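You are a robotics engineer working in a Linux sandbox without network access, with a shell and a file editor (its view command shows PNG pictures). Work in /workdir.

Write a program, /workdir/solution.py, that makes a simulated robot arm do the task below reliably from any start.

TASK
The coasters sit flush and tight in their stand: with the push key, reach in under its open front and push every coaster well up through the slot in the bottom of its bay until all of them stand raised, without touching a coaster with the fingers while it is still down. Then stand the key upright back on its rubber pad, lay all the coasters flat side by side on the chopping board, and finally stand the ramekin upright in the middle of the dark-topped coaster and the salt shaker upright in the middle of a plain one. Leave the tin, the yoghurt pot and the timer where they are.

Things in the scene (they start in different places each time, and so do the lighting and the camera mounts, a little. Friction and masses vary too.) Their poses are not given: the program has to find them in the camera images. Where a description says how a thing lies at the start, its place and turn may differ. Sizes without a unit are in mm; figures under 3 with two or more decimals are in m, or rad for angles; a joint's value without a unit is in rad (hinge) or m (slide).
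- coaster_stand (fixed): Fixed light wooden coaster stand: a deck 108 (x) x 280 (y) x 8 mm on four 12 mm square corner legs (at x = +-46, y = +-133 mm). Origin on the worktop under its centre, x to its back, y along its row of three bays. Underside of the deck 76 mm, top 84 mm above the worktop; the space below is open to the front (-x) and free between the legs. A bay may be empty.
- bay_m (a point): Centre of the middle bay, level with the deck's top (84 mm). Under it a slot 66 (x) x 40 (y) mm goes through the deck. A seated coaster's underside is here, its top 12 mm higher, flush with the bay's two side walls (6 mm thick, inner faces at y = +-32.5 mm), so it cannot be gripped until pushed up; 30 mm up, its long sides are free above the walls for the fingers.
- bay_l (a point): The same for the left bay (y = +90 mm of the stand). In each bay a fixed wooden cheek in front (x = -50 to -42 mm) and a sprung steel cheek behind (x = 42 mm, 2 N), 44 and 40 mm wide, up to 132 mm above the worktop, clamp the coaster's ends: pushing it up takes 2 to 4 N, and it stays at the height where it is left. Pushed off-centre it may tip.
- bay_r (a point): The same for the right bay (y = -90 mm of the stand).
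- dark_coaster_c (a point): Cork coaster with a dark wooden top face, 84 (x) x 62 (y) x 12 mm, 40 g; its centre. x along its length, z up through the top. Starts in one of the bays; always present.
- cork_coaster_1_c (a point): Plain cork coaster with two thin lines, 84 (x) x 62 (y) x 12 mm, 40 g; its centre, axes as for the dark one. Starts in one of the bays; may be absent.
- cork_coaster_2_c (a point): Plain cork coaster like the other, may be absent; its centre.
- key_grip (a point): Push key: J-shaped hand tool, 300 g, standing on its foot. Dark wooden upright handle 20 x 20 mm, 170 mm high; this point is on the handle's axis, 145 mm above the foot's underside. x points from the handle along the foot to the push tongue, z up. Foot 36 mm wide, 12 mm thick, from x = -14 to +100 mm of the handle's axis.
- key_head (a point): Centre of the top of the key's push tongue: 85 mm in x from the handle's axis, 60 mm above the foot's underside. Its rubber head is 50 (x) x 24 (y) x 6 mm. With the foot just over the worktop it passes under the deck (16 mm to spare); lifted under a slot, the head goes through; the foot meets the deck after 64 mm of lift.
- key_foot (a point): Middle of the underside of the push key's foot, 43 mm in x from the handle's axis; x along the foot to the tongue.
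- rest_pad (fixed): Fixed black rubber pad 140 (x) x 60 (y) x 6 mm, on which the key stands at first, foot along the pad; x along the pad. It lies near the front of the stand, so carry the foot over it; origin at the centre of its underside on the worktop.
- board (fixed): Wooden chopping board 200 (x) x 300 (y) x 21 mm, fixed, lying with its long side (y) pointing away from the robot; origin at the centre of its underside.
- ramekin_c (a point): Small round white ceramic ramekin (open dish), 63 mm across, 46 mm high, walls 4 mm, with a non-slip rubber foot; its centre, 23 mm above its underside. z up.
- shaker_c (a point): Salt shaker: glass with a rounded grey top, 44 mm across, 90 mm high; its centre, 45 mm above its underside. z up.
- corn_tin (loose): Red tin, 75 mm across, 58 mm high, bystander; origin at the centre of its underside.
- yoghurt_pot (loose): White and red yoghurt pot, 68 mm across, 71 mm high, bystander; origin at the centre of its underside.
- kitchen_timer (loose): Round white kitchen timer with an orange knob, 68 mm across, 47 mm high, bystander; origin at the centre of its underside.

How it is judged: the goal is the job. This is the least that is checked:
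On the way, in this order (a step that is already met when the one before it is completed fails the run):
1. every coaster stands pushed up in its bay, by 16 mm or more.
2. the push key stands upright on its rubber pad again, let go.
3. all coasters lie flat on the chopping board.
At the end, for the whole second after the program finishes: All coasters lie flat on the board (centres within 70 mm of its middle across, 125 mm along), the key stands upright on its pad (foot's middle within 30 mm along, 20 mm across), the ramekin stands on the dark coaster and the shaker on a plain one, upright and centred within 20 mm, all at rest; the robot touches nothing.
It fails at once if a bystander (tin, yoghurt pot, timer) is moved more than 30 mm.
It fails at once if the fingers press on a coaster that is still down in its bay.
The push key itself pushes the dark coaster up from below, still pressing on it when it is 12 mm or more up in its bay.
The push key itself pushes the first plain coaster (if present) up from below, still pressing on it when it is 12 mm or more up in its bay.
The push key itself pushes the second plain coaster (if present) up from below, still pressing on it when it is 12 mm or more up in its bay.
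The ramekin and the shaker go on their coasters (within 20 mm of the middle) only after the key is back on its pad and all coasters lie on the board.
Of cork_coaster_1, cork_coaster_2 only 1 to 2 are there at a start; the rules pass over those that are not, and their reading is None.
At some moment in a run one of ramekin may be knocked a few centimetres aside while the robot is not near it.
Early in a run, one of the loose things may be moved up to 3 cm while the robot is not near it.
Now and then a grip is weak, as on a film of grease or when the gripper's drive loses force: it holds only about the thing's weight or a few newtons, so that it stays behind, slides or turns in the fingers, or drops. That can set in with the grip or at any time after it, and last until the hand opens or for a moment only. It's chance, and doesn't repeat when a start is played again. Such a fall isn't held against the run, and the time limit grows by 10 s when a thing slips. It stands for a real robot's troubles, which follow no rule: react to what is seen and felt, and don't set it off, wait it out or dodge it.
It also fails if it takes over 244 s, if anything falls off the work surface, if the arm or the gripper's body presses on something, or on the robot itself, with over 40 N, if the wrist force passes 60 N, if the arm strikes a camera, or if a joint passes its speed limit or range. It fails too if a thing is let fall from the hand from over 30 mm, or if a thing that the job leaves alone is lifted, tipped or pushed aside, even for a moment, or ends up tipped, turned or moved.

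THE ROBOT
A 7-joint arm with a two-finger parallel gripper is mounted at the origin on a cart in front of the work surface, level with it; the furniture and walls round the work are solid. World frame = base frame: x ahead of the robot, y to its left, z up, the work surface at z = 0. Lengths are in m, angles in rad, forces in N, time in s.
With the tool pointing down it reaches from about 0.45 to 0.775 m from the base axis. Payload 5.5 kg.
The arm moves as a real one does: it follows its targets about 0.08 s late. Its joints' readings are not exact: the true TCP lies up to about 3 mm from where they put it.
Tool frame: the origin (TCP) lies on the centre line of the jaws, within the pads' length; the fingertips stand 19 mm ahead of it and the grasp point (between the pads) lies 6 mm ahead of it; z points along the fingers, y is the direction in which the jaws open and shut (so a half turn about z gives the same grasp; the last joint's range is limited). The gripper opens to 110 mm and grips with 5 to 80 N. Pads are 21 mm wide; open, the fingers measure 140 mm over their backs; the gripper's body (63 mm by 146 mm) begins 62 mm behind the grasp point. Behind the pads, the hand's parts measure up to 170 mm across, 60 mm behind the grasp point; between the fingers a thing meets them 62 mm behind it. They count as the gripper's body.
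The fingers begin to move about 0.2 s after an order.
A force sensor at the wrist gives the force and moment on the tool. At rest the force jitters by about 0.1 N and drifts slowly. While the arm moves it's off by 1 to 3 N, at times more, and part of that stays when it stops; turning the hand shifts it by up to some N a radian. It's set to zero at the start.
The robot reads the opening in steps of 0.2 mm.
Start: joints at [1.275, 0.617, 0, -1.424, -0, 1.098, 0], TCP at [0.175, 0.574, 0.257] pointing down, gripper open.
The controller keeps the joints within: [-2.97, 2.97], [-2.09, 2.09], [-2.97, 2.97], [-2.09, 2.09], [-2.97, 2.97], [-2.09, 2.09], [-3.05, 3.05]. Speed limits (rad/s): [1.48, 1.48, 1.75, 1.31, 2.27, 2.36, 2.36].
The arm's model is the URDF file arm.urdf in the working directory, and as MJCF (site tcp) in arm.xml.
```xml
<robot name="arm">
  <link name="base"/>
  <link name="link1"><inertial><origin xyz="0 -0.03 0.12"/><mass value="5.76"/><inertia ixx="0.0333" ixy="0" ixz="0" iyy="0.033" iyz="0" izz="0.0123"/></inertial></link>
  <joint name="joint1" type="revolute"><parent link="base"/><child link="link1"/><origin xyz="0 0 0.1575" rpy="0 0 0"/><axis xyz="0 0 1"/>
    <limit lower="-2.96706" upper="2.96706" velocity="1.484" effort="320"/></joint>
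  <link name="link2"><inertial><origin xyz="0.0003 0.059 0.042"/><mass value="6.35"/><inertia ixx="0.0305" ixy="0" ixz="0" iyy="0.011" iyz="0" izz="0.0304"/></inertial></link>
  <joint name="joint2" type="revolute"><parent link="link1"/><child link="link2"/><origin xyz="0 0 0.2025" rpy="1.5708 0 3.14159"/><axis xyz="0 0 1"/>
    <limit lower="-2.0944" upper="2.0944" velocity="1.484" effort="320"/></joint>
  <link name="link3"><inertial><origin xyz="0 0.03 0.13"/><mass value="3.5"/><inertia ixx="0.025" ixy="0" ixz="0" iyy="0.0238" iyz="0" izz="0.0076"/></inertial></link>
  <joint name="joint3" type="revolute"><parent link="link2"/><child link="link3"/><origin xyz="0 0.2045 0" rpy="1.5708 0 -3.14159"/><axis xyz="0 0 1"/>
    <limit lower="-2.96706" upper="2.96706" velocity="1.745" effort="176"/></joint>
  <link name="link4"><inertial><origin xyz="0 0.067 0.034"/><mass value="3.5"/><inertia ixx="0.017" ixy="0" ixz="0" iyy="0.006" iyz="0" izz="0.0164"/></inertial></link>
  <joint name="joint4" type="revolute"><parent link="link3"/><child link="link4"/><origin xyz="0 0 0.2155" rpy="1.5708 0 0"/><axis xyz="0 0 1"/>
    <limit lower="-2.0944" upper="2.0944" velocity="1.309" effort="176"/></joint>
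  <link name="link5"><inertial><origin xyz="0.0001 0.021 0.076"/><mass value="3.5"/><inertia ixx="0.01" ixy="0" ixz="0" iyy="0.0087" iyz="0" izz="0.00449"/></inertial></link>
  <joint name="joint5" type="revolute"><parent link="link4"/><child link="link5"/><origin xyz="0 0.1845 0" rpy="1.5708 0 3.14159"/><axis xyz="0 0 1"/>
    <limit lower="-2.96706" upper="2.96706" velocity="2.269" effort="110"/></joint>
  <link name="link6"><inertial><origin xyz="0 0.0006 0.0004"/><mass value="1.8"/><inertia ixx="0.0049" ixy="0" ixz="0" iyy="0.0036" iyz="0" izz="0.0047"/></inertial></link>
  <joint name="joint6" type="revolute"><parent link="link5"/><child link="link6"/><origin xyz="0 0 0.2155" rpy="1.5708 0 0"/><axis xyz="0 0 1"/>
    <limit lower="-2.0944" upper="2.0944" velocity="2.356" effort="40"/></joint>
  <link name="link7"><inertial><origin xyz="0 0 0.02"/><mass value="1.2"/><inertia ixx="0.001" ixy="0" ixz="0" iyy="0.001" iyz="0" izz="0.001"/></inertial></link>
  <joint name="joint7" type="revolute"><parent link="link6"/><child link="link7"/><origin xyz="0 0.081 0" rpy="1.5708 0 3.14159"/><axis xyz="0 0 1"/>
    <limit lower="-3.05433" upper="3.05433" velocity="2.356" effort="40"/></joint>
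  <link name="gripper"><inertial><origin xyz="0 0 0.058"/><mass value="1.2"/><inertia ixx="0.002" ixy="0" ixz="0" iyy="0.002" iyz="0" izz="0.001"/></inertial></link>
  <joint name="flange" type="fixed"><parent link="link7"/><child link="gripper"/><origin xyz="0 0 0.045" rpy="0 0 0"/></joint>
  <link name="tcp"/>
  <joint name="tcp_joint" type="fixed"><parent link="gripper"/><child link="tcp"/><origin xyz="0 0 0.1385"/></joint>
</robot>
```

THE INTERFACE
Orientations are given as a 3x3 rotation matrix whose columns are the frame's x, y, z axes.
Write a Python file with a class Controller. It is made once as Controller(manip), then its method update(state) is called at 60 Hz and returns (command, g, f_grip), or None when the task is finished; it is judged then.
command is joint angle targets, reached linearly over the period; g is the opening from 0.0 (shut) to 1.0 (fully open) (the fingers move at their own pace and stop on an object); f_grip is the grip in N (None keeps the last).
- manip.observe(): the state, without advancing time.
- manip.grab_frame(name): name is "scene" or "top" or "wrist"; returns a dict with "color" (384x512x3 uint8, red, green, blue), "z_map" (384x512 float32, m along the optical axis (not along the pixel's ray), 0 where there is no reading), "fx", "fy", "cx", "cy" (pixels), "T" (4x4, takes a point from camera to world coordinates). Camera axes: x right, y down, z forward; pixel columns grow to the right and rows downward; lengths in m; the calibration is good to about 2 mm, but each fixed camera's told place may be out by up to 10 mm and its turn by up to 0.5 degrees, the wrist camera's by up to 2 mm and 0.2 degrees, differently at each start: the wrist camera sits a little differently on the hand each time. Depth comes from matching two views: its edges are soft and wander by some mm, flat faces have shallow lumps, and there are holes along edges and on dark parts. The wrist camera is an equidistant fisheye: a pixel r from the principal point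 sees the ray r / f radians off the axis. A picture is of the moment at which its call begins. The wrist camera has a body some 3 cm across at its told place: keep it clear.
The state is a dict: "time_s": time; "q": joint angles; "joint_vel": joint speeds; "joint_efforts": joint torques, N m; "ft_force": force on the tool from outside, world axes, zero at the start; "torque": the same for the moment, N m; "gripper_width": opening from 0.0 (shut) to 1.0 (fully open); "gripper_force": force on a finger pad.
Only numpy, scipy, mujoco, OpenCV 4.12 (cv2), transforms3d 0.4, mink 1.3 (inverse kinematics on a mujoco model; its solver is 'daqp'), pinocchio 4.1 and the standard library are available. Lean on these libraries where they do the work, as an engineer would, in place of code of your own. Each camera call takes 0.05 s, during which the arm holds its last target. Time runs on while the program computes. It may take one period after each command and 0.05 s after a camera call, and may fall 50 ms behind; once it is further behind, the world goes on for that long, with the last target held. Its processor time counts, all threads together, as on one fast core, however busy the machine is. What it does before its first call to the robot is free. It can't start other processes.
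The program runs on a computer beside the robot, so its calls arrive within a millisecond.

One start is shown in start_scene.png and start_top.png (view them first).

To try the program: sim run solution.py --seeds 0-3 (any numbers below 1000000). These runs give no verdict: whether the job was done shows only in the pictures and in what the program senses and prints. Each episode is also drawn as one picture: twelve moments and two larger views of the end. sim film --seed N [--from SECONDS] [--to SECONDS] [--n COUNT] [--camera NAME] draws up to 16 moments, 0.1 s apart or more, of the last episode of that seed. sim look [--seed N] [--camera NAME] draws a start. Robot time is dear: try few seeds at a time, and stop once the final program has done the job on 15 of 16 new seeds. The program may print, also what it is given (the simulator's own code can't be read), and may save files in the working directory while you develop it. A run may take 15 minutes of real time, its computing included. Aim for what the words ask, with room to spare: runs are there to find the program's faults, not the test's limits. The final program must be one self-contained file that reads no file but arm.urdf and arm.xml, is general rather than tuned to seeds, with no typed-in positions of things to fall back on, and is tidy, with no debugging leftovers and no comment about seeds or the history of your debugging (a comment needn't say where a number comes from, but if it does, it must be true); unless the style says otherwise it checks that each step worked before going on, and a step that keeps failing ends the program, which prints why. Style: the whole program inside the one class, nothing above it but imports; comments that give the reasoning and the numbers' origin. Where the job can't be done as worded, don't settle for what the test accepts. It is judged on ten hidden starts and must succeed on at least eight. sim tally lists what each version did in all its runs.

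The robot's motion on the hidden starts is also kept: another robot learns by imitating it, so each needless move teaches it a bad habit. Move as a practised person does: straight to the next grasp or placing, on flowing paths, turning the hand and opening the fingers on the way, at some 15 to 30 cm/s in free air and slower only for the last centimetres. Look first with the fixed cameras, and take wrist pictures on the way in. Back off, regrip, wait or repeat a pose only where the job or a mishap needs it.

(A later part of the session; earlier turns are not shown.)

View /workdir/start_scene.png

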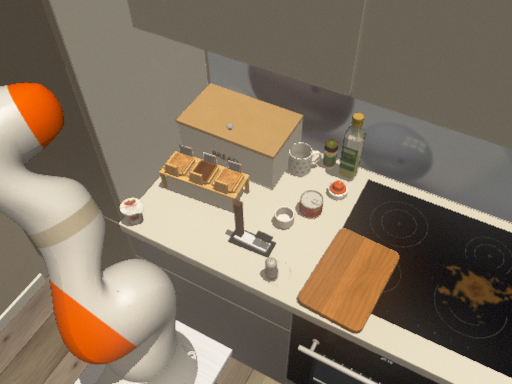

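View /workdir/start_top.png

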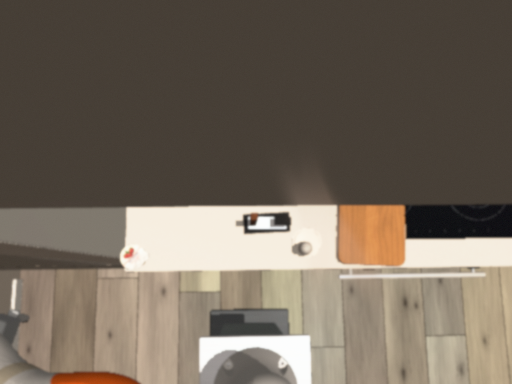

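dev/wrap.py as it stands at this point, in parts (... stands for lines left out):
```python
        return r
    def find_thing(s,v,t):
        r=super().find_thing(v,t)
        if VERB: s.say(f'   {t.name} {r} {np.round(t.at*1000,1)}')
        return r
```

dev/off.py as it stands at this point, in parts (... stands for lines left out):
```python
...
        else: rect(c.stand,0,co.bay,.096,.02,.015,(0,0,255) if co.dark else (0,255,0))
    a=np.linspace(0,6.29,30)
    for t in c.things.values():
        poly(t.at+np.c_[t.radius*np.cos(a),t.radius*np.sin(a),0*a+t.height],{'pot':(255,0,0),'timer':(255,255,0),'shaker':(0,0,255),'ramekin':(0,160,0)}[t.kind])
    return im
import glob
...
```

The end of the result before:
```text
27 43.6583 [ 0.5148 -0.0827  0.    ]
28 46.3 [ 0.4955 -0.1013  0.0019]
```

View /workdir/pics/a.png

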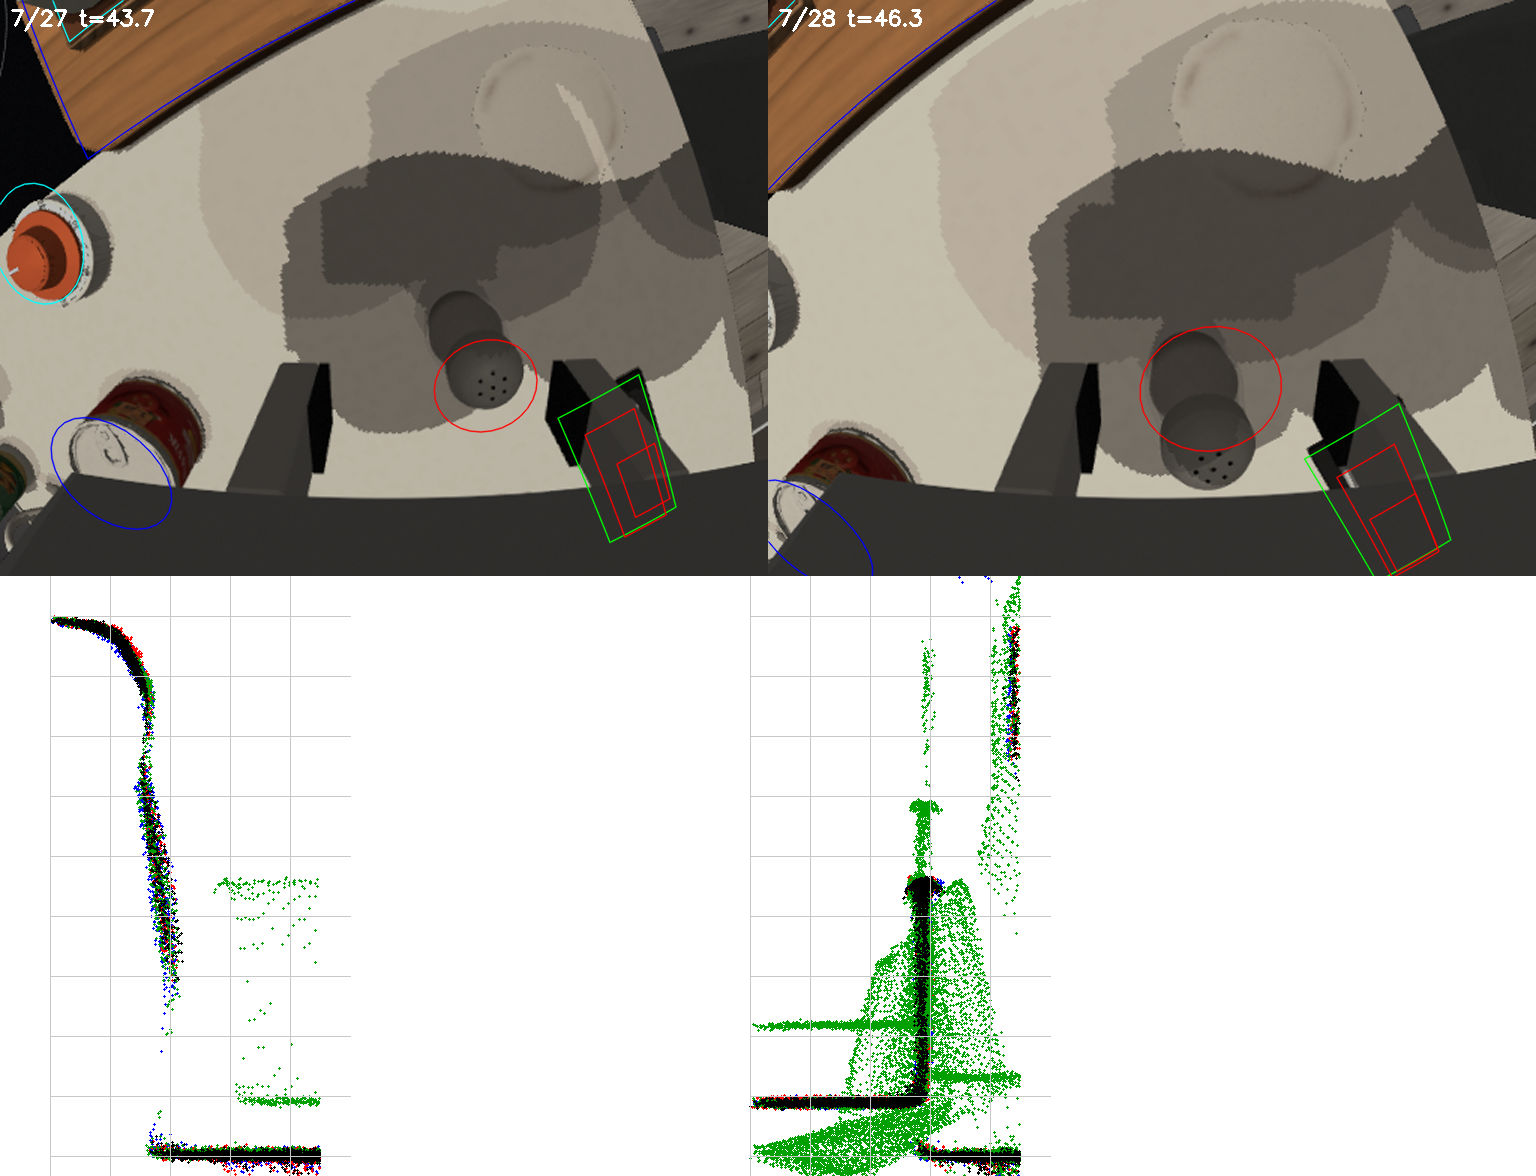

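```bash
cd /workdir/dev; cp ../solution.py v1.py; python3 - <<'E'
from ed import *
# ---------------------------------------------------------------- constants, init
rep("from collections import deque","from collections import Counter, deque")
rep('''             "pot": (0.040, 0.072)}
''','''             "pot": (0.040, 0.072)}
    # Outlines (radius, height) of the two that are gripped, as measured with the wrist camera.
    PROFILE = {"ramekin": 0.001 * np.array([(0, 9), (28, 9), (28, 45), (31.5, 45), (31.5, 0)]),
               "shaker": 0.001 * np.array([(0, 0), (18, 0), (21.5, 12), (21, 28), (16, 64),
                                           (16.5, 78), (12, 87), (0, 90)])}
''')
rep("PITCH = 0.092                 # coasters on the board: leaves 30 mm for a finger between them",
"""# Places along the board, from the robot outwards. They leave 26 mm for a finger between two
    # coasters, and sit a little towards the wall, since the board's near end is the counter's edge.
    SLOTS = (-0.080, 0.008, 0.096)""")
rep("        self.held_width = None\n\n        knots","        self.held_width = None        # set while something is held\n        self.can_regrip = None        # while something is held: may it be put down right now?\n\n        knots")
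rep("        self.key_in_hand = self.key_lean = self.wall = self.edge = None\n","        self.key_in_hand = self.key_lean = self.wall = self.edge = None\n        self.key_is_home = False\n")
# ---------------------------------------------------------------- job
between("    def job(self):","    # ------------------------------------------------------------------ key work",'''    def job(self):
        """Always takes the step that the things' last seen places call for. So whatever a slip
        or a knock undoes is simply done again."""
        self.survey()
        tries = Counter()
        while step := self.next_step():
            title, action, subject = step
            tries[title] += 1
            if tries[title] > self.TRIES:
                raise self.Stuck(f"could not {title} in {self.TRIES} tries")
            try:
                yield from action
            except self.Mishap as why:
                self.say(f"{title}: {why}")
                yield from self.let_go(subject)
        yield from self.arrive()
        self.say("done")

    def next_step(self):
        """Title, action and subject of the next step; None when all is done."""
        if not self.key_is_home or any(c.in_bay and not c.up for c in self.coasters):
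            return "push the coasters up", self.use_key(), None
        things = [self.things["ramekin"], self.things["shaker"]]
        for subject in things + self.coasters:
            if subject.lost:
                return f"find the {subject.name}", self.seek(subject), subject
        for coaster in self.coasters:
            if not self.is_laid(coaster):
                for thing in things:
                    if self.covers(thing, coaster):
                        return f"take the {thing.name} aside", self.move_thing(thing, None), thing
                return f"lay the {coaster.name}", self.lay_coaster(coaster), coaster
        waiting = [thing for thing in things if not self.is_seated(thing)]
        for thing in waiting:
            if mat := self.mat_for(thing):
                return f"set the {thing.name}", self.move_thing(thing, mat), thing
        if waiting:
            return f"take the {waiting[-1].name} aside", self.move_thing(waiting[-1], None), waiting[-1]
        return None

    def is_laid(self, coaster):
        """Flat on the board, and 12 mm inside the 70 by 125 mm that its centre is allowed."""
        if coaster.in_bay or not coaster.handled:
            return False
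        x, y, z = np.abs(self.inside(self.board, coaster.frame[:3, 3]))
        return (x < 0.058 and y < 0.113 and abs(z - self.BOARD_TOP - self.COASTER[2] / 2) < 0.004
                and coaster.frame[2, 2] > np.cos(0.06))

    def is_seated(self, thing):
        """Upright on its kind of coaster, well within the 20 mm allowed."""
        offsets = [self.inside(c.frame, thing.frame[:3, 3])
                   for c in self.coasters if c.dark == (thing.kind == "ramekin")]
        return thing.frame[2, 2] > np.cos(0.12) and any(
            np.hypot(x, y) < 0.011 and abs(z - self.COASTER[2] / 2) < 0.005 for x, y, z in offsets)

    def covers(self, thing, coaster):
        middle = self.inside(coaster.frame, self.middle(thing))
        return not coaster.in_bay and np.all(np.abs(middle[:2]) < self.COASTER[:2] / 2 + thing.radius)

    def mat_for(self, thing):
        """The nearest coaster of the right kind whose middle the other thing leaves free."""
        other = self.things["shaker" if thing.kind == "ramekin" else "ramekin"]
        mats = [c for c in self.coasters if c.dark == (thing.kind == "ramekin")
                and np.linalg.norm((c.frame[:3, 3] - self.middle(other))[:2])
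                > thing.radius + self.spread(other) + 0.008]
        return min(mats, key=lambda c: np.linalg.norm(c.frame[:2, 3] - thing.frame[:2, 3]), default=None)

    @staticmethod
    def middle(thing):
        return thing.frame[:3, 3] + thing.frame[:3, 2] * thing.height / 2

    @staticmethod
    def spread(thing):
        """Radius of a round thing seen from above, however it is tipped."""
        return np.hypot(thing.radius, np.linalg.norm(thing.frame[:2, 2]) * thing.height / 2)

''')
between("    def use_key(self):","    def key_grasp(",'''    def use_key(self):
        self.key_is_home = False
        self.key_lean = self.choose_key_lean()
        at_handle = False
        for _ in range(self.TRIES + 2):
            try:
                yield from self.take_key(at_handle)
                yield from self.push_all()
                yield from self.return_key()
                return
            except self.Mishap as why:
                self.say(f"key: {why}")
                at_handle = yield from self.put_key_down()
        raise self.Stuck("the work with the key keeps failing")

''')
rep("lack + 0.002 * np.abs([0, 1, 1, 2, 2, 3, 3])","lack + 0.15 * np.array([0, 1, 1, 2, 2, 3, 3])")
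rep("if lack < 0.01:","if lack < 0.7:");rep("if lack < 0.004:","if lack < 0.35:")
rep("self.close(self.KEY_FORCE, 0.020, meanwhile=lambda: self.refresh(self.look(\"scene\")))","self.close(self.KEY_FORCE, 0.020, self.refresh)")
rep('''            raise self.Mishap("it is not seen between the fingers")
''','''            raise self.Mishap("it is not seen between the fingers")
        self.can_regrip = self.key_has_footing

    def key_has_footing(self):
        """Whether the key could be stood down here: not beyond the counter's edge, nor high up."""
        foot = self.frame(*self.sent[-1]) @ self.key_in_hand @ [self.KEY_MIDDLE, 0, 0, 1]
        return foot[0] > self.edge + 0.035 and foot[2] < 0.065

    def carry_key(self, path):
        """Follows a path, with a look soon after the start and about once a second on a long way:
        a key that slides in the fingers drags its foot, but feels much the same."""
        self.follow(path, self.BRISK)
        ticks = 0
        while self.queue:
            yield from self.tick()
            ticks += 1
            if ticks % self.RATE == 28 and len(self.queue) > 20 and self.key_has_footing():
                self.check_key(self.look("wrist"))
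''')
rep('''                self.follow(self.checked(self.key_route(self.end, low, self.key_in_hand)), self.BRISK)
''','''                yield from self.carry_key(self.checked(self.key_route(self.end, low, self.key_in_hand)))
''')
rep('''        self.follow(self.checked(self.key_route(self.end, home, self.key_in_hand)), self.BRISK)
        yield from self.run_out()
''','''        yield from self.carry_key(self.checked(self.key_route(self.end, home, self.key_in_hand)))
''')
rep("if moved > 0.005:","if moved > 0.004:")
rep('''        self.key = self.frame(*self.end) @ self.key_in_hand
        yield from self.release(0.055)
''','''        self.key, self.key_in_hand = self.frame(*self.end) @ self.key_in_hand, None
        yield from self.release(0.055)
''')
rep('''        self.say("key is back on its pad")''','''        self.key_is_home = True
        self.say("key is back on its pad")''')
between("    def put_key_down(self):","    # ================================================================== moving",'''    def put_key_down(self):
        """After a mishap: stands the key on whatever is under it and opens the hand.
        Returns whether the fingers are still round the handle."""
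        yield from self.halt()
        grasp, self.key_in_hand = self.key_in_hand, None
        holding = self.opening == 0 and 0.016 < self.width() < 0.030
        if grasp is not None:
            seen = self.measure_key_in_hand(self.look("wrist"), grasp) if holding else None
            grasp = grasp if seen is None else seen
            self.key = self.upright(self.frame(*self.end) @ grasp)
            self.key[2, 3] = self.level + self.PAD_TOP * self.key_over_pad()
            if holding:
                yield from self.set_down(self.key_pose(self.key, grasp))
        gripped = self.opening == 0
        yield from self.release(0.055)
        if gripped and not holding:
            self.go(self.raised(self.end, 0.05), self.BRISK)
            yield from self.arrive()
            yield from self.look_for(self.find_key, "the key")
        return holding

    def key_over_pad(self):
        sole = np.array(list(product(np.linspace(-0.014, 0.1, 8), (-0.018, 0.018), [0])))
        under = self.inside(self.pad, sole @ self.key[:3, :3].T + self.key[:3, 3])
        return np.any(np.all(np.abs(under[:, :2]) < [0.07, 0.03], axis=1))

    # ------------------------------------------------------------------ coasters

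    def lay_coaster(self, coaster):
        for _ in range(2):
            expected, hold = coaster.frame, self.choose_coaster_hold(coaster)
            self.opening = hold.opening
            yield from self.travel(self.raised(self.coaster_grip(coaster, hold), 0.045))
            yield from self.look_for(lambda view: self.find_coaster(view, coaster), f"the {coaster.name}", coaster)
            if np.abs(coaster.frame - expected)[:3, 3].max() < 0.012:
                break
        if coaster.in_bay and not coaster.up:
            raise self.Mishap("it has gone down again")
        grip = self.coaster_grip(coaster, hold)
        self.approach(grip, 0.025, upward=True)

        # The jaws square the coaster to themselves, so a roll of the hand is not passed on.
        grasp = np.linalg.inv(self.coaster_hand(hold, roll=0.0))
        discs = [[x, y, 0, 0.021, 0.006] for x in (-0.024, 0.024) for y in (-0.012, 0.012)]
        body = self.body(hold.width + 0.008, self.parts(grasp, discs))
        clear = self.stand[2, 3] + self.CHEEK_TOP + 0.014 - coaster.frame[2, 3]
        out = self.raised(grip, max(clear, 0.02) if coaster.in_bay else 0.03)

        def plan():
            self.refresh()
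            place = self.coaster_place(coaster, grasp, body, grip[3])
            return place, self.free_route(out, self.raised(place, 0.035), body, self.obstacles(skip=(coaster.name,)))

        place, route = yield from self.close(self.COASTER_FORCE, hold.width, plan)
        path = self.checked(route)
        coaster.grasp = grasp
        self.go(out, 0.09)
        self.follow(path, self.FAST)
        yield from self.run_out()
        coaster.in_bay = False
        board = self.board.copy()
        self.refine_board(self.look("wrist"))
        place = self.pose_of(self.board @ np.linalg.inv(board) @ self.frame(*place))
        yield from self.set_down(place)
        coaster.frame, coaster.grasp, coaster.handled = self.frame(*self.end) @ grasp, None, True
        yield from self.release(hold.width + 0.012)
        self.go(self.raised(self.end, 0.06), self.BRISK)
        yield from self.run_out(extra=4)
        yield from self.look_for(lambda view: self.find_coaster(view, coaster), f"the {coaster.name}", coaster)
        if not self.is_laid(coaster):
            raise self.Mishap("it does not lie well on the board")
        self.say(f"{coaster.name} lies on the board")

    def coaster_hand(self, hold, roll):
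        """The hand in a coaster's frame. The fingertips, 21 mm wide, end 2 mm above its
        underside, so that it can be laid down without them touching the board."""
        height = self.TIP * np.cos(hold.lean) + 0.0105 * abs(np.sin(hold.lean)) + 0.002 - self.COASTER[2] / 2
        return self.frame(yaw=hold.spin, roll=roll) @ self.frame(hold.shift, 0, height + hold.lift, 0, hold.lean)

    def coaster_grip(self, coaster, hold):
        return self.pose_of(coaster.frame @ self.coaster_hand(hold, hold.roll))

    def choose_coaster_hold(self, coaster):
        """In its bay a coaster is taken by its long sides, the hand tipped as the cabinets
        demand. One that lies loose may also need its ends, or a hold beside its middle."""
        holds = []
        for quarter in (0, 2) if coaster.in_bay else range(4):
            spin, width = quarter * np.pi / 2, self.COASTER[1 - quarter % 2]
            if coaster.in_bay:
                # The neighbours are 28 mm away and a finger is 15 mm thick: 6 mm on each side.
                choices = product([0.012], np.radians([0, 3, 6]), np.radians([0, -10, 10, -18, 18]), [0], [0])
            else:
                level = -self.pose_of(coaster.frame @ self.frame(yaw=spin))[5]
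                choices = product([0.016], (0, level), np.radians([0, -15, 15]), (0, -0.014, 0.014), (0, 0.004))
            holds += [SimpleNamespace(spin=spin, width=width, opening=width + play, roll=roll, lean=lean,
                                      shift=shift, lift=lift) for play, roll, lean, shift, lift in choices]
        grips = np.array([self.coaster_grip(coaster, hold) for hold in holds])
        costs = [0.7 * abs(h.lean) + 3 * abs(h.roll) + 20 * abs(h.shift) + 100 * h.lift for h in holds]
        costs = costs + 0.12 * np.abs(grips[:, 3] - self.end[3])
        obstacles = self.close_obstacles(coaster)
        for opening in {hold.opening for hold in holds}:
            same = np.array([hold.opening == opening for hold in holds])
            costs[same] += 2 * self.lack_on_way_in(grips[same], 0.045, self.body(opening), obstacles)
        return holds[np.argmin(costs)]

    def coaster_place(self, coaster, grasp, body, yaw):
        """Hand pose that lays a coaster across the board, in its slot or else as near as there is room."""
        spots = np.array(list(product(np.arange(-0.04, 0.041, 0.02), coaster.slot + np.arange(-0.2, 0.2, 0.01))))
        spots = spots[np.abs(spots[:, 1]) < 0.107]
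        places = []
        for spin in (0, np.pi):
            middle = self.board @ self.frame(0, 0, self.BOARD_TOP + self.COASTER[2] / 2, spin)
            places.append(self.pose_of(middle @ np.linalg.inv(grasp)) + spots @ np.eye(2, 3) @ self.board[:3, :3].T @ np.eye(3, 6))
        places = np.vstack(places)
        obstacles = self.close_obstacles(coaster)
        del obstacles["board"]
        costs = (3 * self.lack_on_way_in(places, 0.035, body, obstacles) + 0.12 * np.abs(places[:, 3] - yaw)
                 + 30 * np.tile(np.hypot(spots[:, 0], spots[:, 1] - coaster.slot), 2))
        return places[np.argmin(costs)]

    # ------------------------------------------------------------------ ramekin and shaker

    def move_thing(self, thing, mat):
        """Stands the ramekin or the shaker on `mat`, or without one aside on the worktop."""
        self.opening = 2 * thing.radius + 0.022
        for _ in range(2):
            expected, seat = self.middle(thing), self.seat(thing, mat)
            hand = self.choose_thing_hold(thing, seat)
            grip = self.pose_of(thing.frame @ hand)
            top = self.middle(thing)[2] + max(thing.radius, abs(thing.frame[2, 2]) * thing.height / 2)
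            yield from self.travel(self.raised(grip, top + self.TIP + 0.03 - grip[2]))
            yield from self.look_for(lambda view: self.find_thing(view, thing), f"the {thing.name}", thing)
            # If it has been knocked aside, another hold may be needed to clear its neighbours.
            if np.linalg.norm(self.middle(thing) - expected) < 0.012:
                break
        grip, grasp = self.pose_of(thing.frame @ hand), np.linalg.inv(hand)
        self.approach(grip, top + self.TIP + 0.008 - grip[2], upward=True)

        rings = [[0, 0, z, thing.radius, thing.height / 6] for z in thing.height * np.array([1, 3, 5]) / 6]
        body = self.body(2 * thing.radius, self.parts(grasp, rings))

        def plan(start, seat):
            places, costs = self.thing_places(thing, hand, seat)
            place = places[np.argmin(costs + 0.12 * np.abs(places[:, 3] - start[3]))]
            obstacles, height = self.obstacles(skip=(thing.name,)), 0.03
            if thing.kind == "shaker":
                # The ramekin may have been knocked anywhere on the board: pass over its height.
                obstacles["board"][6] += self.COASTER[2] + self.ROUND["ramekin"][1]
                height = 0.06 if seat[2] > self.BOARD_TOP else height
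            return place, self.free_route(start, self.raised(place, height), body, obstacles)

        out = self.raised(grip, 0.03 if thing.frame[2, 2] > 0.9 else 0.06)
        place, route = yield from self.close(self.THING_FORCE, 2 * thing.radius, lambda: plan(out, seat))
        path = self.checked(route)
        thing.grasp, thing.grip = grasp, grip
        self.can_regrip = lambda: np.linalg.norm(self.sent[-1][:3] - grip[:3]) < 0.03
        self.go(out, 0.10)
        self.follow(path, self.FAST)
        yield from self.run_out(extra=4)
        if mat and thing.kind == "shaker":
            thing.frame = self.hand() @ grasp
            if not self.ramekin_has_stayed(self.look("wrist")):
                # Things go on coasters only while all of those lie on the board.
                in_order = all(self.is_laid(c) and not c.lost for c in self.coasters)
                mat = self.mat_for(thing) if in_order and not self.things["ramekin"].lost else None
                place, route = plan(self.end, self.seat(thing, mat))
                self.follow(self.checked(route), self.FAST)
                yield from self.run_out()
        yield from self.set_down(place)
        thing.frame, thing.grasp = self.upright(self.frame(*self.end) @ grasp), None
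        yield from self.release(self.width() + 0.018)
        self.go(self.raised(self.end, thing.frame[2, 3] + thing.height + self.TIP + 0.035 - self.end[2]), self.BRISK)
        yield from self.run_out(extra=8)
        view = yield from self.look_for(lambda view: self.find_thing(view, thing), f"the {thing.name}", thing)
        if mat is None:
            self.say(f"{thing.name} stands aside")
            return
        if thing.kind == "shaker":
            self.ramekin_has_stayed(view)
        mat.lost = not self.find_coaster(view, mat)
        if not self.is_seated(thing):
            raise self.Mishap("it does not stand in the middle of its coaster")
        self.say(f"{thing.name} stands on the {mat.name}")

    def ramekin_has_stayed(self, view):
        """A knock on the ramekin drags its coaster along by the rubber foot, and that shoves
        the others. So if it has moved, every coaster is measured again."""
        ramekin = self.things["ramekin"]
        before = self.middle(ramekin)
        ramekin.lost = not self.find_thing(view, ramekin)
        if not ramekin.lost and np.linalg.norm(self.middle(ramekin) - before) < 0.006:
            return True
        self.say("the ramekin is not where it was left")
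        for coaster in self.coasters:
            coaster.lost = not self.find_coaster(view, coaster)
        return False

    def seat(self, thing, mat):
        """The middle of a coaster's top, or else a free place near where the thing first stood."""
        if mat:
            return mat.frame[:3, 3] + [0, 0, self.COASTER[2] / 2]
        offsets = np.array(list(product(np.arange(-0.1, 0.11, 0.02), repeat=2)))
        poses = np.c_[thing.home + offsets, np.full(len(offsets), self.level), np.zeros((len(offsets), 3))]
        obstacles = self.obstacles(skip=(thing.name, "worktop"), margin=0.035)
        costs = 3 * self.lack(poses, np.array([[0, 0, 0.05, thing.radius, 0.05, 0]]), obstacles)
        costs += 10 * np.linalg.norm(offsets, axis=1) + 9 * (poses[:, 0] < self.edge + 0.06)
        return poses[np.argmin(costs), :3]

    def thing_hand(self, thing, spin, lean):
        """The hand in a round thing's frame. Held above its middle, it hangs upright even in a poor grip."""
        return self.frame(0, 0, {"ramekin": 0.034, "shaker": 0.054}[thing.kind], spin, lean) @ self.frame(0, 0, self.GRASP)

    def thing_places(self, thing, hand, seat):
        """The hand poses, all round, that stand a held thing on `seat`, and what speaks against each."""
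        places = np.array([self.pose_of(self.frame(*seat, yaw) @ hand) for yaw in np.radians(np.arange(0, 360, 15))])
        costs = 2 * self.lack_on_way_in(places, 0.05, self.body(2 * thing.radius + 0.016), self.close_obstacles(thing))
        if thing.kind == "shaker":
            # The gripper hides what is behind it, and the ramekin is to be kept in view.
            away = self.things["ramekin"].frame[:2, 3] - seat[:2]
            costs += 10 * np.maximum(-away[0] * np.cos(places[:, 3]) - away[1] * np.sin(places[:, 3]), 0)
        return places, costs

    def choose_thing_hold(self, thing, seat):
        """The hold with the least turning that has room both here and at the seat. A thing that
        has fallen over is taken with the hand leaning one way and set down leaning the other."""
        upright = thing.frame[2, 2] > 0.7
        leans = np.radians([0, 12, -12, 22, -22] if upright else [45, -45, 55, -55, 35, -35])
        spins = np.radians(np.arange(0, 360, 15) if upright else [0, 180])
        obstacles, plans = self.close_obstacles(thing), []
        for lean in leans:
            hands = [self.thing_hand(thing, spin, lean) for spin in spins]
            grips = np.array([self.pose_of(thing.frame @ hand) for hand in hands])
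            grip_costs = 2 * self.lack_on_way_in(grips, 0.04, self.body(self.opening), obstacles)
            places, place_costs = self.thing_places(thing, hands[0], seat)
            costs = (grip_costs + 0.12 * np.abs(grips[:, 3] - self.end[3]) + 0.8 * np.abs(grips[:, 4:]).sum(axis=1)
                     + (place_costs + 0.12 * np.abs(grips[:, 3:4] - places[:, 3])).min(axis=1))
            plans.append((costs.min(), hands[np.argmin(costs)]))
            if upright and grip_costs[np.argmin(costs)] + place_costs.min() == 0 and costs.min() < 0.2:
                break
        return min(plans, key=lambda plan: plan[0])[1]

    # ------------------------------------------------------------------ after a mishap

    def let_go(self, subject):
        """Gives up a grip without dropping anything, and notes what has to be looked for."""
        yield from self.halt()
        if subject.grasp is not None:
            frame = self.frame(*self.end) @ subject.grasp
            moved = np.linalg.norm(frame[:2, 3] - subject.frame[:2, 3])
            in_bay = subject.kind == "coaster" and subject.in_bay and moved < 0.03
            if self.width() > 0.025 and not in_bay:
                if subject.kind != "coaster" and moved < 0.06:
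                    yield from self.set_down(subject.grip)
                else:
                    yield from self.set_down(self.raised(self.end, self.support(frame[None, :3, 3])[0] - frame[2, 3]))
                frame = self.frame(*self.end) @ subject.grasp
            elif not in_bay:
                subject.lost = True
            if not in_bay:
                subject.frame, subject.in_bay = frame, False
            subject.grasp = None
        if self.opening == 0:
            gripping = self.width() > 0.025
            yield from self.release(self.width() + 0.012 if gripping else 0.074)
            self.go(self.raised(self.end, 0.04 if gripping else 0.01), self.BRISK)

    def seek(self, subject):
        """Looks for what has fallen or been knocked away: from where the hand is, then over the
        place that the scene camera suggests, then all round where it was last known."""
        last = subject.frame[:2, 3]
        for spot in (None, "hint", (0, -0.09), (0, 0), (0.11, 0), (0, 0.11), (-0.09, 0), (0, -0.2), (0, 0.22)):
            if spot is not None:
                target = self.hint(subject) if spot == "hint" else last + spot
                if target is None:
                    continue
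                yield from self.travel(self.viewpoint(target))
                if spot == "hint":
                    subject.frame = self.frame(*target, self.level)
            yield from self.arrive()
            view = self.look("wrist")
            for other in [*self.things.values(), *self.coasters]:
                if other.lost:
                    other.lost = not (self.find_coaster if other.kind == "coaster" else self.find_thing)(view, other)
            if not subject.lost:
                return
        raise self.Stuck(f"cannot find the {subject.name}")

    def viewpoint(self, target):
        """A pose with room round it from which the wrist camera has a place in the middle of its view."""
        poses = np.array([self.pose_of(self.frame(*target, 0.03, self.end[3] + turn, lean) @ self.frame(-0.02, 0, distance))
                          for turn, lean, distance in product(np.radians(np.arange(-180, 180, 30)),
                                                              np.radians([0, -15, 15]), (0.2, 0.17, 0.14))])
        costs = (3 * self.lack(poses, self.body(self.opening), self.obstacles()) - 8 * poses[:, 2]
                 + 0.3 * np.abs(poses[:, 3] - self.end[3]) + np.abs(poses[:, 4]))
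        return poses[np.argmin(costs)]

''')
# ---------------------------------------------------------------- moving
between("        if self.held_width is not None and self.width()","    def freeze(self):",'''        if self.held_width is None:
            return
        if self.width() < self.held_width - 0.010:
            raise self.Mishap("it has slipped out of the fingers")
        if self.state["gripper_force"] < 0.6 * self.squeeze and self.can_regrip and self.can_regrip():
            raise self.Mishap(f"the grip has weakened to {self.state['gripper_force']:.0f} N")

    def halt(self):
        """Drops the rest of the way and comes smoothly to a stop."""
        self.held_width = self.can_regrip = None
        self.queue.clear()
        self.end = self.recent[-1]
        yield from self.arrive(guard=False)

''')
rep('''        self.held_width = None
        enough''','''        self.held_width = self.can_regrip = None
        enough''')
rep('''        if self.end[2] - pose[2] > 0.012:
''','''        self.can_regrip = None
        if self.end[2] - pose[2] > 0.012:
''')
# ---------------------------------------------------------------- obstacles
between("        for name, thing in self.things.items():\n            box","    @staticmethod\n    def parts",'''        for name, thing in self.things.items():
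            radius, half = self.spread(thing), max(thing.radius, abs(thing.frame[2, 2]) * thing.height / 2)
            half = thing.height / 2 if thing.frame[2, 2] > 0.99 else half
            found[name] = self.block(self.frame(*self.middle(thing)), [0, 0, 0, radius, radius, half], margin, radius)
        for coaster in self.coasters:
            if coaster.frame is not None:
                half = self.COASTER / 2 + [0, 0, np.abs(coaster.frame[2, :2]) @ self.COASTER[:2] / 2]
                found[coaster.name] = self.block(coaster.frame, [0, 0, 0, *half], 0.6 * margin)
        return {name: block for name, block in found.items() if name not in skip}

    def close_obstacles(self, subject):
        """For the last centimetres, where the wrist camera has measured what is near: the stand
        in its details, and small margins to what the fingers have to work beside."""
        found = self.obstacles(skip=(subject.name, "deck", "rack"), margin=0.014)
        for name in found.keys() & {"worktop", "board", *(c.name for c in self.coasters)}:
            found[name][-1] = 0.0015 if name in ("worktop", "board") else 0.003
        margin = 0.004 if subject.kind == "coaster" else 0.012
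        return found | {f"stand {i}": self.block(self.stand, box, margin) for i, box in enumerate(self.stand_boxes())}

    def stand_boxes(self):
        """The deck, the legs, and each bay's side walls, front cheek and back cheek with its post."""
        boxes = [[0, 0, 0.08, 0.054, 0.14, 0.004]]
        boxes += [[x, y, 0.038, 0.006, 0.006, 0.038] for x in (-0.046, 0.046) for y in (-0.133, 0.133)]
        for bay in self.BAYS:
            boxes += [[0, bay, 0.090, 0.042, 0.0385, 0.006], [-0.046, bay, 0.108, 0.004, 0.022, 0.024],
                      [0.049, bay, 0.108, 0.007, 0.024, 0.024]]
        return np.array(boxes)

''')
rep('''        for i, (x, y) in enumerate(product((-0.046, 0.046), (-0.133, 0.133))):
            found[f"leg {i}"] = self.block(self.stand, [x, y, 0.038, 0.006, 0.006, 0.038], margin)
''','''        found |= {f"leg {i}": self.block(self.stand, leg, margin) for i, leg in enumerate(self.stand_boxes()[1:5])}
''')
between("    def lack(self","    def free_route",'''    def lack(self, poses, body, obstacles):
        """The share of a margin that each pose uses up, at worst: 0 has room, 1 touches."""
        blocks = np.array(list(obstacles.values()))
        return np.maximum(1 - self.gaps(poses, body, blocks) / self.margins(blocks), 0).max(axis=1)

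    def lack_on_way_in(self, poses, height, body, obstacles):
        return np.maximum(self.lack(poses, body, obstacles), self.lack(self.raised(poses, height), body, obstacles))

''')
between("    def carry_route(","    def route(self","")
rep("lack=(wanted(len(path)) - gaps).max(),","lack=((wanted(len(path)) - gaps) / margins).max(),")
rep("best.lack < 0.003","best.lack < 0.25")
# ---------------------------------------------------------------- seeing
rep("(beside > 0.001)","(beside > -0.0035)")
rep("        view.warmth = self.warmth(view.rgb)\n","""        view.warmth = self.warmth(view.rgb)
        # Green over red tells dark wood (low) from cork; the blur evens out the cork's specks.
        soft = cv2.blur(view.color, (5, 5)).astype(np.float32)
        view.tint_image = soft[..., 1] / (soft[..., 0] + 1)
        view.tint, view.loose = view.tint_image[keep], None
""")
between("    def look_for(self","    def sample(self",'''    def look_for(self, finder, title, subject=None):
        """Measures a thing with the wrist camera: on the move, or failing that at rest.
        A loose `subject` that is not seen will be sought."""
        for _ in range(2):
            view = self.look("wrist")
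            if finder(view):
                return view
            yield from self.arrive()
        if subject is None:
            raise self.Stuck(f"cannot find {title}")
        subject.lost = True
        raise self.Mishap(f"{title} is not where it was expected")

''')
rep('"the stand", rise=0.0)','"the stand")')
rep('''    def largest_patch(points, cell):
        """Mask of the points in the largest connected patch, seen from above."""''','''    def largest_patch(points, cell, weights=None):
        """Mask of the points in the largest (or weightiest) connected patch, seen from above."""''')
rep("np.bincount(labels).argmax()","np.bincount(labels, weights).argmax()")
between("        loose = self.loose_points(view)\n        for name in","    def level_scene",'''        for name in ("pot 1", "pot 2", "timer", "shaker", "ramekin"):
            kind = name.split()[0]
            thing = SimpleNamespace(name=name, kind=kind, radius=self.ROUND[kind][0], height=self.ROUND[kind][1],
                                    lost=False, grasp=None, grip=None)
            thing.home, thing.score = self.spot(view, thing, self.stand[:2, 3], 0.55)
            thing.frame = self.frame(*thing.home)
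            if thing.score > 0.25:
                self.things[name] = thing
            elif kind in self.PROFILE:
                raise self.Stuck(f"cannot find the {name}")

''')
rep("            thing.at = thing.at + shift[:3, 3]\n","            thing.frame, thing.home = shift @ thing.frame, thing.home + shift[:2, 3]\n")
between("    def refine_board","        wood = self.wood_image(view)",'''    def refine_board(self, view):
        box = [0, 0, self.BOARD_TOP / 2, 0.1, 0.15, self.BOARD_TOP / 2]
        if view.wrist:
            x, y, z = self.inside(self.board, view.points).T
            top = (np.abs(x) < 0.085) & (np.abs(y) < 0.135) & (np.abs(z - self.BOARD_TOP) < 0.006)
            if top.sum() > 300:
                self.board[2, 3] += np.median(z[top]) - self.BOARD_TOP
            if any(c.handled for c in self.coasters):
                return    # the first coaster has fixed where the row runs
        board, support = self.fit_outline(view, self.wood_image(view), self.board, box, 0.3, 0.012 if view.wrist else 0.02)
        if support[0] >= 30:
            self.board = board

    def refine_stand(self, view):
        """Returns whether the wrist camera has by now measured the stand along both its axes."""
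        deck, *clutter = self.stand_boxes()
        clutter += [[0, c.bay, 0.108, 0.042, 0.031, 0.024] for c in self.coasters if c.up and c.in_bay]
        if view.wrist:
            self.stand[2, 3] = self.level
''')
rep('''self.fit_outline(view, wood, self.stand, [0, 0, 0.08, 0.054, 0.14, 0.004],
                                              0.3, 0.025, np.array(clutter))''','''self.fit_outline(view, wood, self.stand, deck, 0.3, 0.025, np.array(clutter))''')
rep("(support[0] >= 35)","(support[0] >= 20)")
between("        darkest = min(shade","    # ------------------------------------------------------------------ the key\n",'''        # The dark one gets the middle of the board, where the ramekin is furthest from any edge.
        darkest, outer = min(shade for _, shade in found), [self.SLOTS[0], self.SLOTS[2]]
        for bay, shade in found:
            dark, side = bool(shade == darkest), ("right", "middle", "left")[self.BAYS.index(bay)]
            self.coasters.append(SimpleNamespace(
                name=f"{'dark' if dark else 'plain'} coaster of the {side} bay", kind="coaster", dark=dark,
                bay=bay, slot=self.SLOTS[1] if dark else outer.pop(0), frame=None, grasp=None, tint=None,
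                rise=0.0, up=False, in_bay=True, handled=False, lost=False))

''')
between("    def register_key(","    def find_key(",'''    def register(self, points, distance, frame, free, pivot):
        """Fits a shape to the points near it by turning about `pivot` and shifting, in the `free`
        ones of a pose's six numbers. `distance` gives how far points in its frame are from it."""
        pivot = self.frame(0, 0, pivot)

        def change(values):
            pose = np.zeros(6)
            pose[free] = values
            return pivot @ self.frame(*pose) @ np.linalg.inv(pivot)

        # A turn counts as the shift it causes 0.1 m away; a weak pull holds what is not seen.
        unit = np.array([1, 1, 1, 10, 10, 10])[free]
        for reach in (0.015, 0.005):
            near = self.inside(frame, points)
            near = near[distance(near) < reach]
            if len(near) < 40:
                break
            near = near[::1 + len(near) // 400]
            fit = least_squares(lambda v: np.r_[distance(self.inside(change(v), near)), 0.1 * v / unit],
                                np.zeros(len(free)), loss="soft_l1", f_scale=0.001, max_nfev=10, ftol=2e-3, x_scale=unit)
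            frame = frame @ change(fit.x)
        return frame

    def register_key(self, points, frame, free):
        """The key's frame, or None if too little of its handle is seen."""
        points = points[np.all(np.abs(self.inside(frame, points) - [0.048, 0, 0.085]) < [0.09, 0.045, 0.11], axis=1)]
        frame = self.register(points, lambda p: self.box_distance(p, self.KEY_BOXES), frame, free, self.KEY_GRIP)
        near = self.inside(frame, points)
        on_handle = np.abs(self.box_distance(near[near[:, 2] > 0.08], self.KEY_BOXES[:1])) < 0.002
        return frame if on_handle.sum() >= 40 else None

''')
between("        top = points[(np.abs(points[:, 2] - self.level","    def measure_key_in_hand",'''        top = points[(np.abs(points[:, 2] - self.level - self.KEY_TOP) < 0.014)
                     & (np.linalg.norm(points[:, :2] - self.key[:2, 3], axis=1) < 0.15)]
        top = top[self.room_distance(top) > 0.02]
        if len(top) < 20:
            return False
        top = top[self.largest_patch(top, 0.004)]
        base = np.median(top[top[:, 2] > np.percentile(top[:, 2], 90) - 0.003], axis=0) - [0, 0, self.KEY_TOP]
        # The foot's direction by vote; where the deck hides the foot, the last known one stands.
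        yaws = self.heading(self.key) + np.radians(np.arange(-92, 93, 4))
        low = points[(points[:, 2] < 0.08) & (np.linalg.norm(points[:, :2] - base[:2], axis=1) < 0.115)]
        low = low[::1 + len(low) // 500]
        votes = np.array([np.sum(np.abs(self.box_distance(self.inside(self.frame(*base, yaw), low), self.KEY_BOXES[1:])) < 0.003)
                          for yaw in yaws])
        yaw = yaws[np.argmax(votes)] if votes.max() > 1.3 * votes[len(yaws) // 2] + 10 else self.heading(self.key)
        key = self.register_key(points, self.frame(*base, yaw), [0, 1, 2, 3, 4, 5])
        if key is not None:
            self.key = key
        return key is not None

''')
rep('''        key, count = self.register_key(points, key, [0, 2, 4])
        return np.linalg.inv(view.hand) @ key if count >= 40 else None
''','''        key = self.register_key(points, key, [0, 2, 4])
        return None if key is None else np.linalg.inv(view.hand) @ key
''')
i=s.index("    def top_face(self")
import ed
ed.s=ed.s[:ed.s.index("    def top_face(self")]+'''    def inspect_bay(self, view, coaster):
        """Height and tilt of a coaster in its bay. The cheeks fix it along x."""
        bay = self.stand @ self.frame(0, coaster.bay, self.DECK_TOP)
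        near = self.inside(bay, view.points)
        x, y, z = near.T
        top = (np.abs(x) < 0.036) & (np.abs(y) < 0.024) & (z > 0.006) & (z < 0.07)
        if top.sum() < 150:
            return False
        design = np.c_[near[top, :2], np.ones(top.sum())]
        slope_x, slope_y, height = np.linalg.lstsq(design, z[top], rcond=None)[0]
        coaster.rise, coaster.tint = height - self.COASTER[2], np.median(view.tint[top])
        coaster.up = coaster.rise > self.RISE - 0.008
        across = y[(np.abs(x) < 0.03) & (np.abs(y) < 0.045) & (np.abs(z - height - slope_x * x - slope_y * y) < 0.004)]
        low, high = np.percentile(across, [1, 99]) if len(across) > 100 else (0, 0)
        middle = (low + high) / 2 if abs(high - low - self.COASTER[1]) < 0.006 else 0.0
        coaster.frame = bay @ self.frame(0, middle, height - self.COASTER[2] / 2, 0,
                                         -np.arctan(slope_x), np.arctan(slope_y))
        return True

    def find_coaster(self, view, coaster):
        """A coaster in its bay or lying anywhere, also tilted, partly covered or beside another."""
        if coaster.in_bay:
            self.refine_stand(view)
            # One that was pulled clear of the cheeks before it slipped is loose.
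            coaster.in_bay = self.inspect_bay(view, coaster) and coaster.rise < 0.046
            if coaster.in_bay:
                return True
        split = np.mean([np.mean([c.tint for c in self.coasters if c.dark == dark]) for dark in (False, True)])
        loose = self.loose_points(view)
        away = np.linalg.norm(loose.points[:, :2] - coaster.frame[:2, 3], axis=1)
        own = (loose.warmth > 0.08) & ((loose.tint < split) == coaster.dark) & (away < 0.2)
        own &= self.unclaimed(loose.points, self.things["ramekin"], self.things["shaker"])
        for other in self.coasters:
            if other is not coaster and other.dark == coaster.dark:
                own &= np.any(np.abs(self.inside(other.frame, loose.points)) > self.COASTER / 2 + 0.003, axis=1)
        if own.sum() < 100:
            return False
        points = loose.points[own][self.largest_patch(loose.points[own], 0.003, 1 / (1 + (away[own] / 0.05) ** 2))]
        middle = np.median(points, axis=0)
        points = points[::1 + len(points) // 400] - middle
        design = np.c_[points[:, :2], np.ones(len(points))]
        plane = least_squares(lambda p: design @ p - points[:, 2], np.zeros(3), lambda p: design,
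                              loss="cauchy", f_scale=0.001, x_scale=[30, 30, 1]).x
        face = self.frame(*(middle + [0, 0, plane[2]]), 0, -np.arctan(plane[0]), np.arctan(plane[1]))

        # In the plane of its top, each cell speaks for the coaster (its colour at that height),
        # against it (the camera sees past, or sees another colour) or not at all (hidden).
        cell, half = 0.002, 48
        grid = cell * (np.moveaxis(np.indices((2 * half + 1,) * 2)[::-1], 0, -1) - half)
        spots = grid @ face[:3, :2].T + face[:3, 3]
        over = self.sample(view, np.where(view.seen, view.xyz[..., 2], np.nan), spots) - spots[..., 2]
        alike = (self.sample(view, view.tint_image, spots) < split) == coaster.dark
        evidence = np.where(np.abs(over) < 0.005, 2.0 * alike - 1, -1.0 * (over < 0)).astype(np.float32)
        known = self.inside(face, coaster.frame[:3, 3])[:2]
        size, fits = tuple((self.COASTER[:2] / cell).round().astype(int) | 1), []
        for turn in np.arange(-90, 90, 2):
            yaw = self.heading(coaster.frame) + np.radians(turn)
            turning = cv2.getRotationMatrix2D((half, half), np.degrees(yaw), 1)
            score = cv2.blur(cv2.warpAffine(evidence, turning, evidence.shape), size, borderType=cv2.BORDER_CONSTANT)
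            # Where hidden parts leave a choice, the pose nearest to the last known one wins.
            pull = np.linalg.norm(grid - turning[:, :2] @ known, axis=2)
            best = np.unravel_index(np.argmax(score - 0.3 * pull), score.shape)
            fits.append((score[best] - 0.3 * pull[best] - 0.0002 * abs(turn), score[best],
                         *(turning[:, :2].T @ grid[best]), yaw))
        _, score, x, y, yaw = max(fits)
        placed = self.frame(x, y, -self.COASTER[2] / 2, yaw)
        covered = np.all(np.abs(self.inside(placed, grid @ np.eye(2, 3))[..., :2]) < self.COASTER[:2] / 2 - 0.003, axis=2)
        if score < 0.15 or np.mean(evidence[covered] < 0) > 0.08:
            return False
        coaster.frame = face @ placed
        return True

    # ------------------------------------------------------------------ loose things

    def support(self, points):
        """Height of the worktop or the board under each point."""
        on_board = np.all(np.abs(self.inside(self.board, points)[:, :2]) < (0.104, 0.154), axis=1)
        return np.where(on_board, self.board[2, 3] + self.BOARD_TOP, self.level)

    def loose_points(self, view):
        """The points that stand out from their support and belong to no fixture nor to the key."""
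        if view.loose is None:
            height = view.points[:, 2] - self.support(view.points)
            keep = np.flatnonzero((height > 0.005) & (height < 0.16) & (view.points[:, 0] > self.edge - 0.03))
            points = view.points[keep]
            fixed = self.on_stand(points)
            if view.wrist:    # sharp enough to see what has fallen onto the stand
                fixed[fixed] = self.box_distance(self.inside(self.stand, points[fixed]), self.stand_boxes()) < 0.005
            keep = keep[~fixed & (self.room_distance(points) > 0.01)
                        & (self.box_distance(self.inside(self.key, points), self.KEY_BOXES) > 0.012)]
            view.loose = SimpleNamespace(points=view.points[keep], height=height[keep],
                                         warmth=view.warmth[keep], tint=view.tint[keep])
        return view.loose

    def unclaimed(self, points, *apart_from):
        """Mask of the points that are not where some round thing is known to be."""
        free = np.ones(len(points), bool)
        for thing in self.things.values():
            if not thing.lost and not any(thing is other for other in apart_from):
                x, y, z = self.inside(thing.frame, points).T
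                free &= (np.hypot(x, y) > thing.radius + 0.005) | (np.abs(z - thing.height / 2) > thing.height / 2 + 0.015)
        return free

    def spot(self, view, thing, near, reach):
        """Matched filter on the view from above: where an upright round thing fits best, and how well."""
        loose = self.loose_points(view)
        points, height, warm = loose.points, loose.height, loose.warmth > 0.10
        # For each kind: its points, the band of radii they fill, and a band they leave empty.
        own, filled, empty = {
            "pot": ((height > 0.04) & (height < 0.085), (0, 0.032), (0.046, 0.054)),
            "timer": (warm & (height > 0.02) & (height < 0.055), (0, 0.018), (0.036, 0.044)),
            "shaker": (~warm & (height > 0.055) & (height < 0.11), (0, 0.014), (0.030, 0.040)),
            "ramekin": (~warm & (height > 0.018) & (height < 0.085), (0.024, 0.033), (0.044, 0.052))}[thing.kind]
        cell = 0.004
        size = 2 * int((reach + 0.06) / cell) + 1
        index = np.round((points[own & self.unclaimed(points, thing), :2] - near) / cell).astype(int) + size // 2
        index = index[np.all((index >= 0) & (index < size), axis=1)]
        grid = np.zeros((size, size), np.float32)
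        grid[index[:, 0], index[:, 1]] = 1
        radii = cell * np.hypot(*np.mgrid[-14:15, -14:15])
        plus, minus = ((radii >= low) & (radii <= high) for low, high in (filled, empty))
        score = cv2.filter2D(grid, -1, plus / plus.sum() - minus / minus.sum(), borderType=cv2.BORDER_CONSTANT)
        score[cell * np.hypot(*(np.indices(score.shape) - size // 2)) > reach] = -1
        # A flat-topped peak is located by its middle.
        best = np.array(np.unravel_index(score.argmax(), score.shape))
        peak = np.argwhere(score >= score.max() - 0.03)
        return near + cell * (peak[np.abs(peak - best).max(axis=1) <= 4].mean(axis=0) - size // 2), score.max()

    def refresh(self):
        """Follows round things moved about the worktop, where the scene camera has them in plain view."""
        view = self.look("scene")
        for thing in self.things.values():
            if thing.frame[2, 3] < 0.01 and thing.frame[2, 2] > 0.9:
                at, score = self.spot(view, thing, thing.frame[:2, 3], 0.1)
                moved = np.linalg.norm(at - thing.frame[:2, 3])
                if score > 0.75 * thing.score and moved > 0.009:
                    self.say(f"the {thing.name} has moved by {1000 * moved:.0f} mm")
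                    thing.frame = self.frame(*at, self.level)

    def hint(self, subject):
        """The largest patch in the scene picture that has a lost thing's colour and no other owner."""
        loose = self.loose_points(self.look("scene"))
        own = self.unclaimed(loose.points) & (loose.height < 0.10)
        if subject.kind == "coaster":
            own &= (loose.warmth > 0.10) & (loose.height > 0.007)
            for other in self.coasters:
                if not other.lost:
                    own &= np.linalg.norm(loose.points - other.frame[:3, 3], axis=1) > 0.06
        else:
            own &= (loose.warmth < 0.10) & (loose.height > 0.022)
        patch = loose.points[own][self.largest_patch(loose.points[own], 0.006)]
        return np.median(patch[:, :2], axis=0) if len(patch) > 50 else None

    @staticmethod
    def profile_distance(points, profile):
        """Distance of points from the surface that a profile sweeps about z."""
        flat = np.c_[np.hypot(points[:, 0], points[:, 1]), points[:, 2]][:, None] - profile[:-1]
        sides = np.diff(profile, axis=0)
        along = np.clip((flat * sides).sum(axis=2) / (sides ** 2).sum(axis=1), 0, 1)
        return np.linalg.norm(flat - along[..., None] * sides, axis=2).min(axis=1)

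    def find_thing(self, view, thing):
        """The ramekin or the shaker, by fitting its shape: standing, tilted or (the shaker) lying."""
        loose, profile = self.loose_points(view), self.PROFILE[thing.kind]
        points = loose.points[(loose.warmth < 0.10) & self.unclaimed(loose.points, thing)
                              & (np.linalg.norm(loose.points[:, :2] - thing.frame[:2, 3], axis=1) < 0.22)]

        def fit(start):
            near = points[np.linalg.norm(points - start[:3, 3] - start[:3, 2] * thing.height / 2, axis=1) < 0.065]
            frame = self.register(near, lambda p: self.profile_distance(p, profile), start, [0, 1, 2, 4, 5], thing.height / 2)
            near = self.inside(frame, near)
            gaps = self.profile_distance(near, profile)
            on = near[gaps < 0.0025]
            # Enough must be seen, all round the top or all along, and little may lie beside it.
            top = on[on[:, 2] > thing.height - 0.012]
            sectors = len(set((np.arctan2(top[:, 1], top[:, 0]) * 6 / np.pi // 1).tolist()))
            seen = len(on) > 120 and sectors >= (6 if frame[2, 2] > 0.7 else 3)
            good = seen and len(on) > 0.8 * np.sum(gaps < 0.008)
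            return (np.mean(np.minimum(gaps[gaps < 0.008], 0.004)) if good else np.inf), frame

        at, score = self.spot(view, thing, thing.frame[:2, 3], 0.18)
        near = points[np.linalg.norm(points[:, :2] - at, axis=1) < thing.radius + 0.004]
        fits = [(np.inf, None)]
        if score > 0.25 and len(near) > 40:
            fits = [fit(self.frame(*at, np.percentile(near[:, 2], 97) - thing.height))]
        if thing.kind == "shaker" and fits[0][0] == np.inf and len(points) > 200:
            patch = points[self.largest_patch(points, 0.004)]
            centre, along, size = self.rectangle(patch)
            if abs(size[0] - thing.height) < 0.015:
                middle = self.frame(*centre, np.percentile(patch[:, 2], 97) - thing.radius, along)
                fits = [fit(middle @ self.frame(lean=way * np.pi / 2) @ self.frame(0, 0, -thing.height / 2)) for way in (1, -1)]
        error, frame = min(fits, key=lambda found: found[0])
        if error == np.inf:
            return False
        # It is round, so its frame is free to turn: y is kept level, for the jaws.
        axis = frame[:3, 2]
        tilt = np.arccos(np.clip(axis[2], -1, 1))
        if tilt < 0.06:
            thing.frame = self.frame(*(frame[:3, 3] + (axis - [0, 0, 1]) * thing.height / 2))
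        else:
            bearing = np.arctan2(axis[1], axis[0])
            thing.frame = self.frame(*frame[:3, 3], bearing, tilt) @ self.frame(yaw=-bearing * (tilt < 0.8))
        return True
'''
save()
E
sed -i 's/np.round(t.at\*1000,1)/s.P(t.frame)/; s/.level.,.scene_fix./"level","neutral","scene_fix"/' wrap.py
sed -i 's/poly(t.at+np.c_\[t.radius\*np.cos(a),t.radius\*np.sin(a),0\*a+t.height\],/poly(t.frame[:3,3]+np.c_[t.radius*np.cos(a),t.radius*np.sin(a),0*a+t.height]@t.frame[:3,:3].T,/' off.py
python3 -m pyflakes ../solution.py 2>&1 | head; python3 t2.py | cut -c1-230; ./run.sh 0,2 1
```

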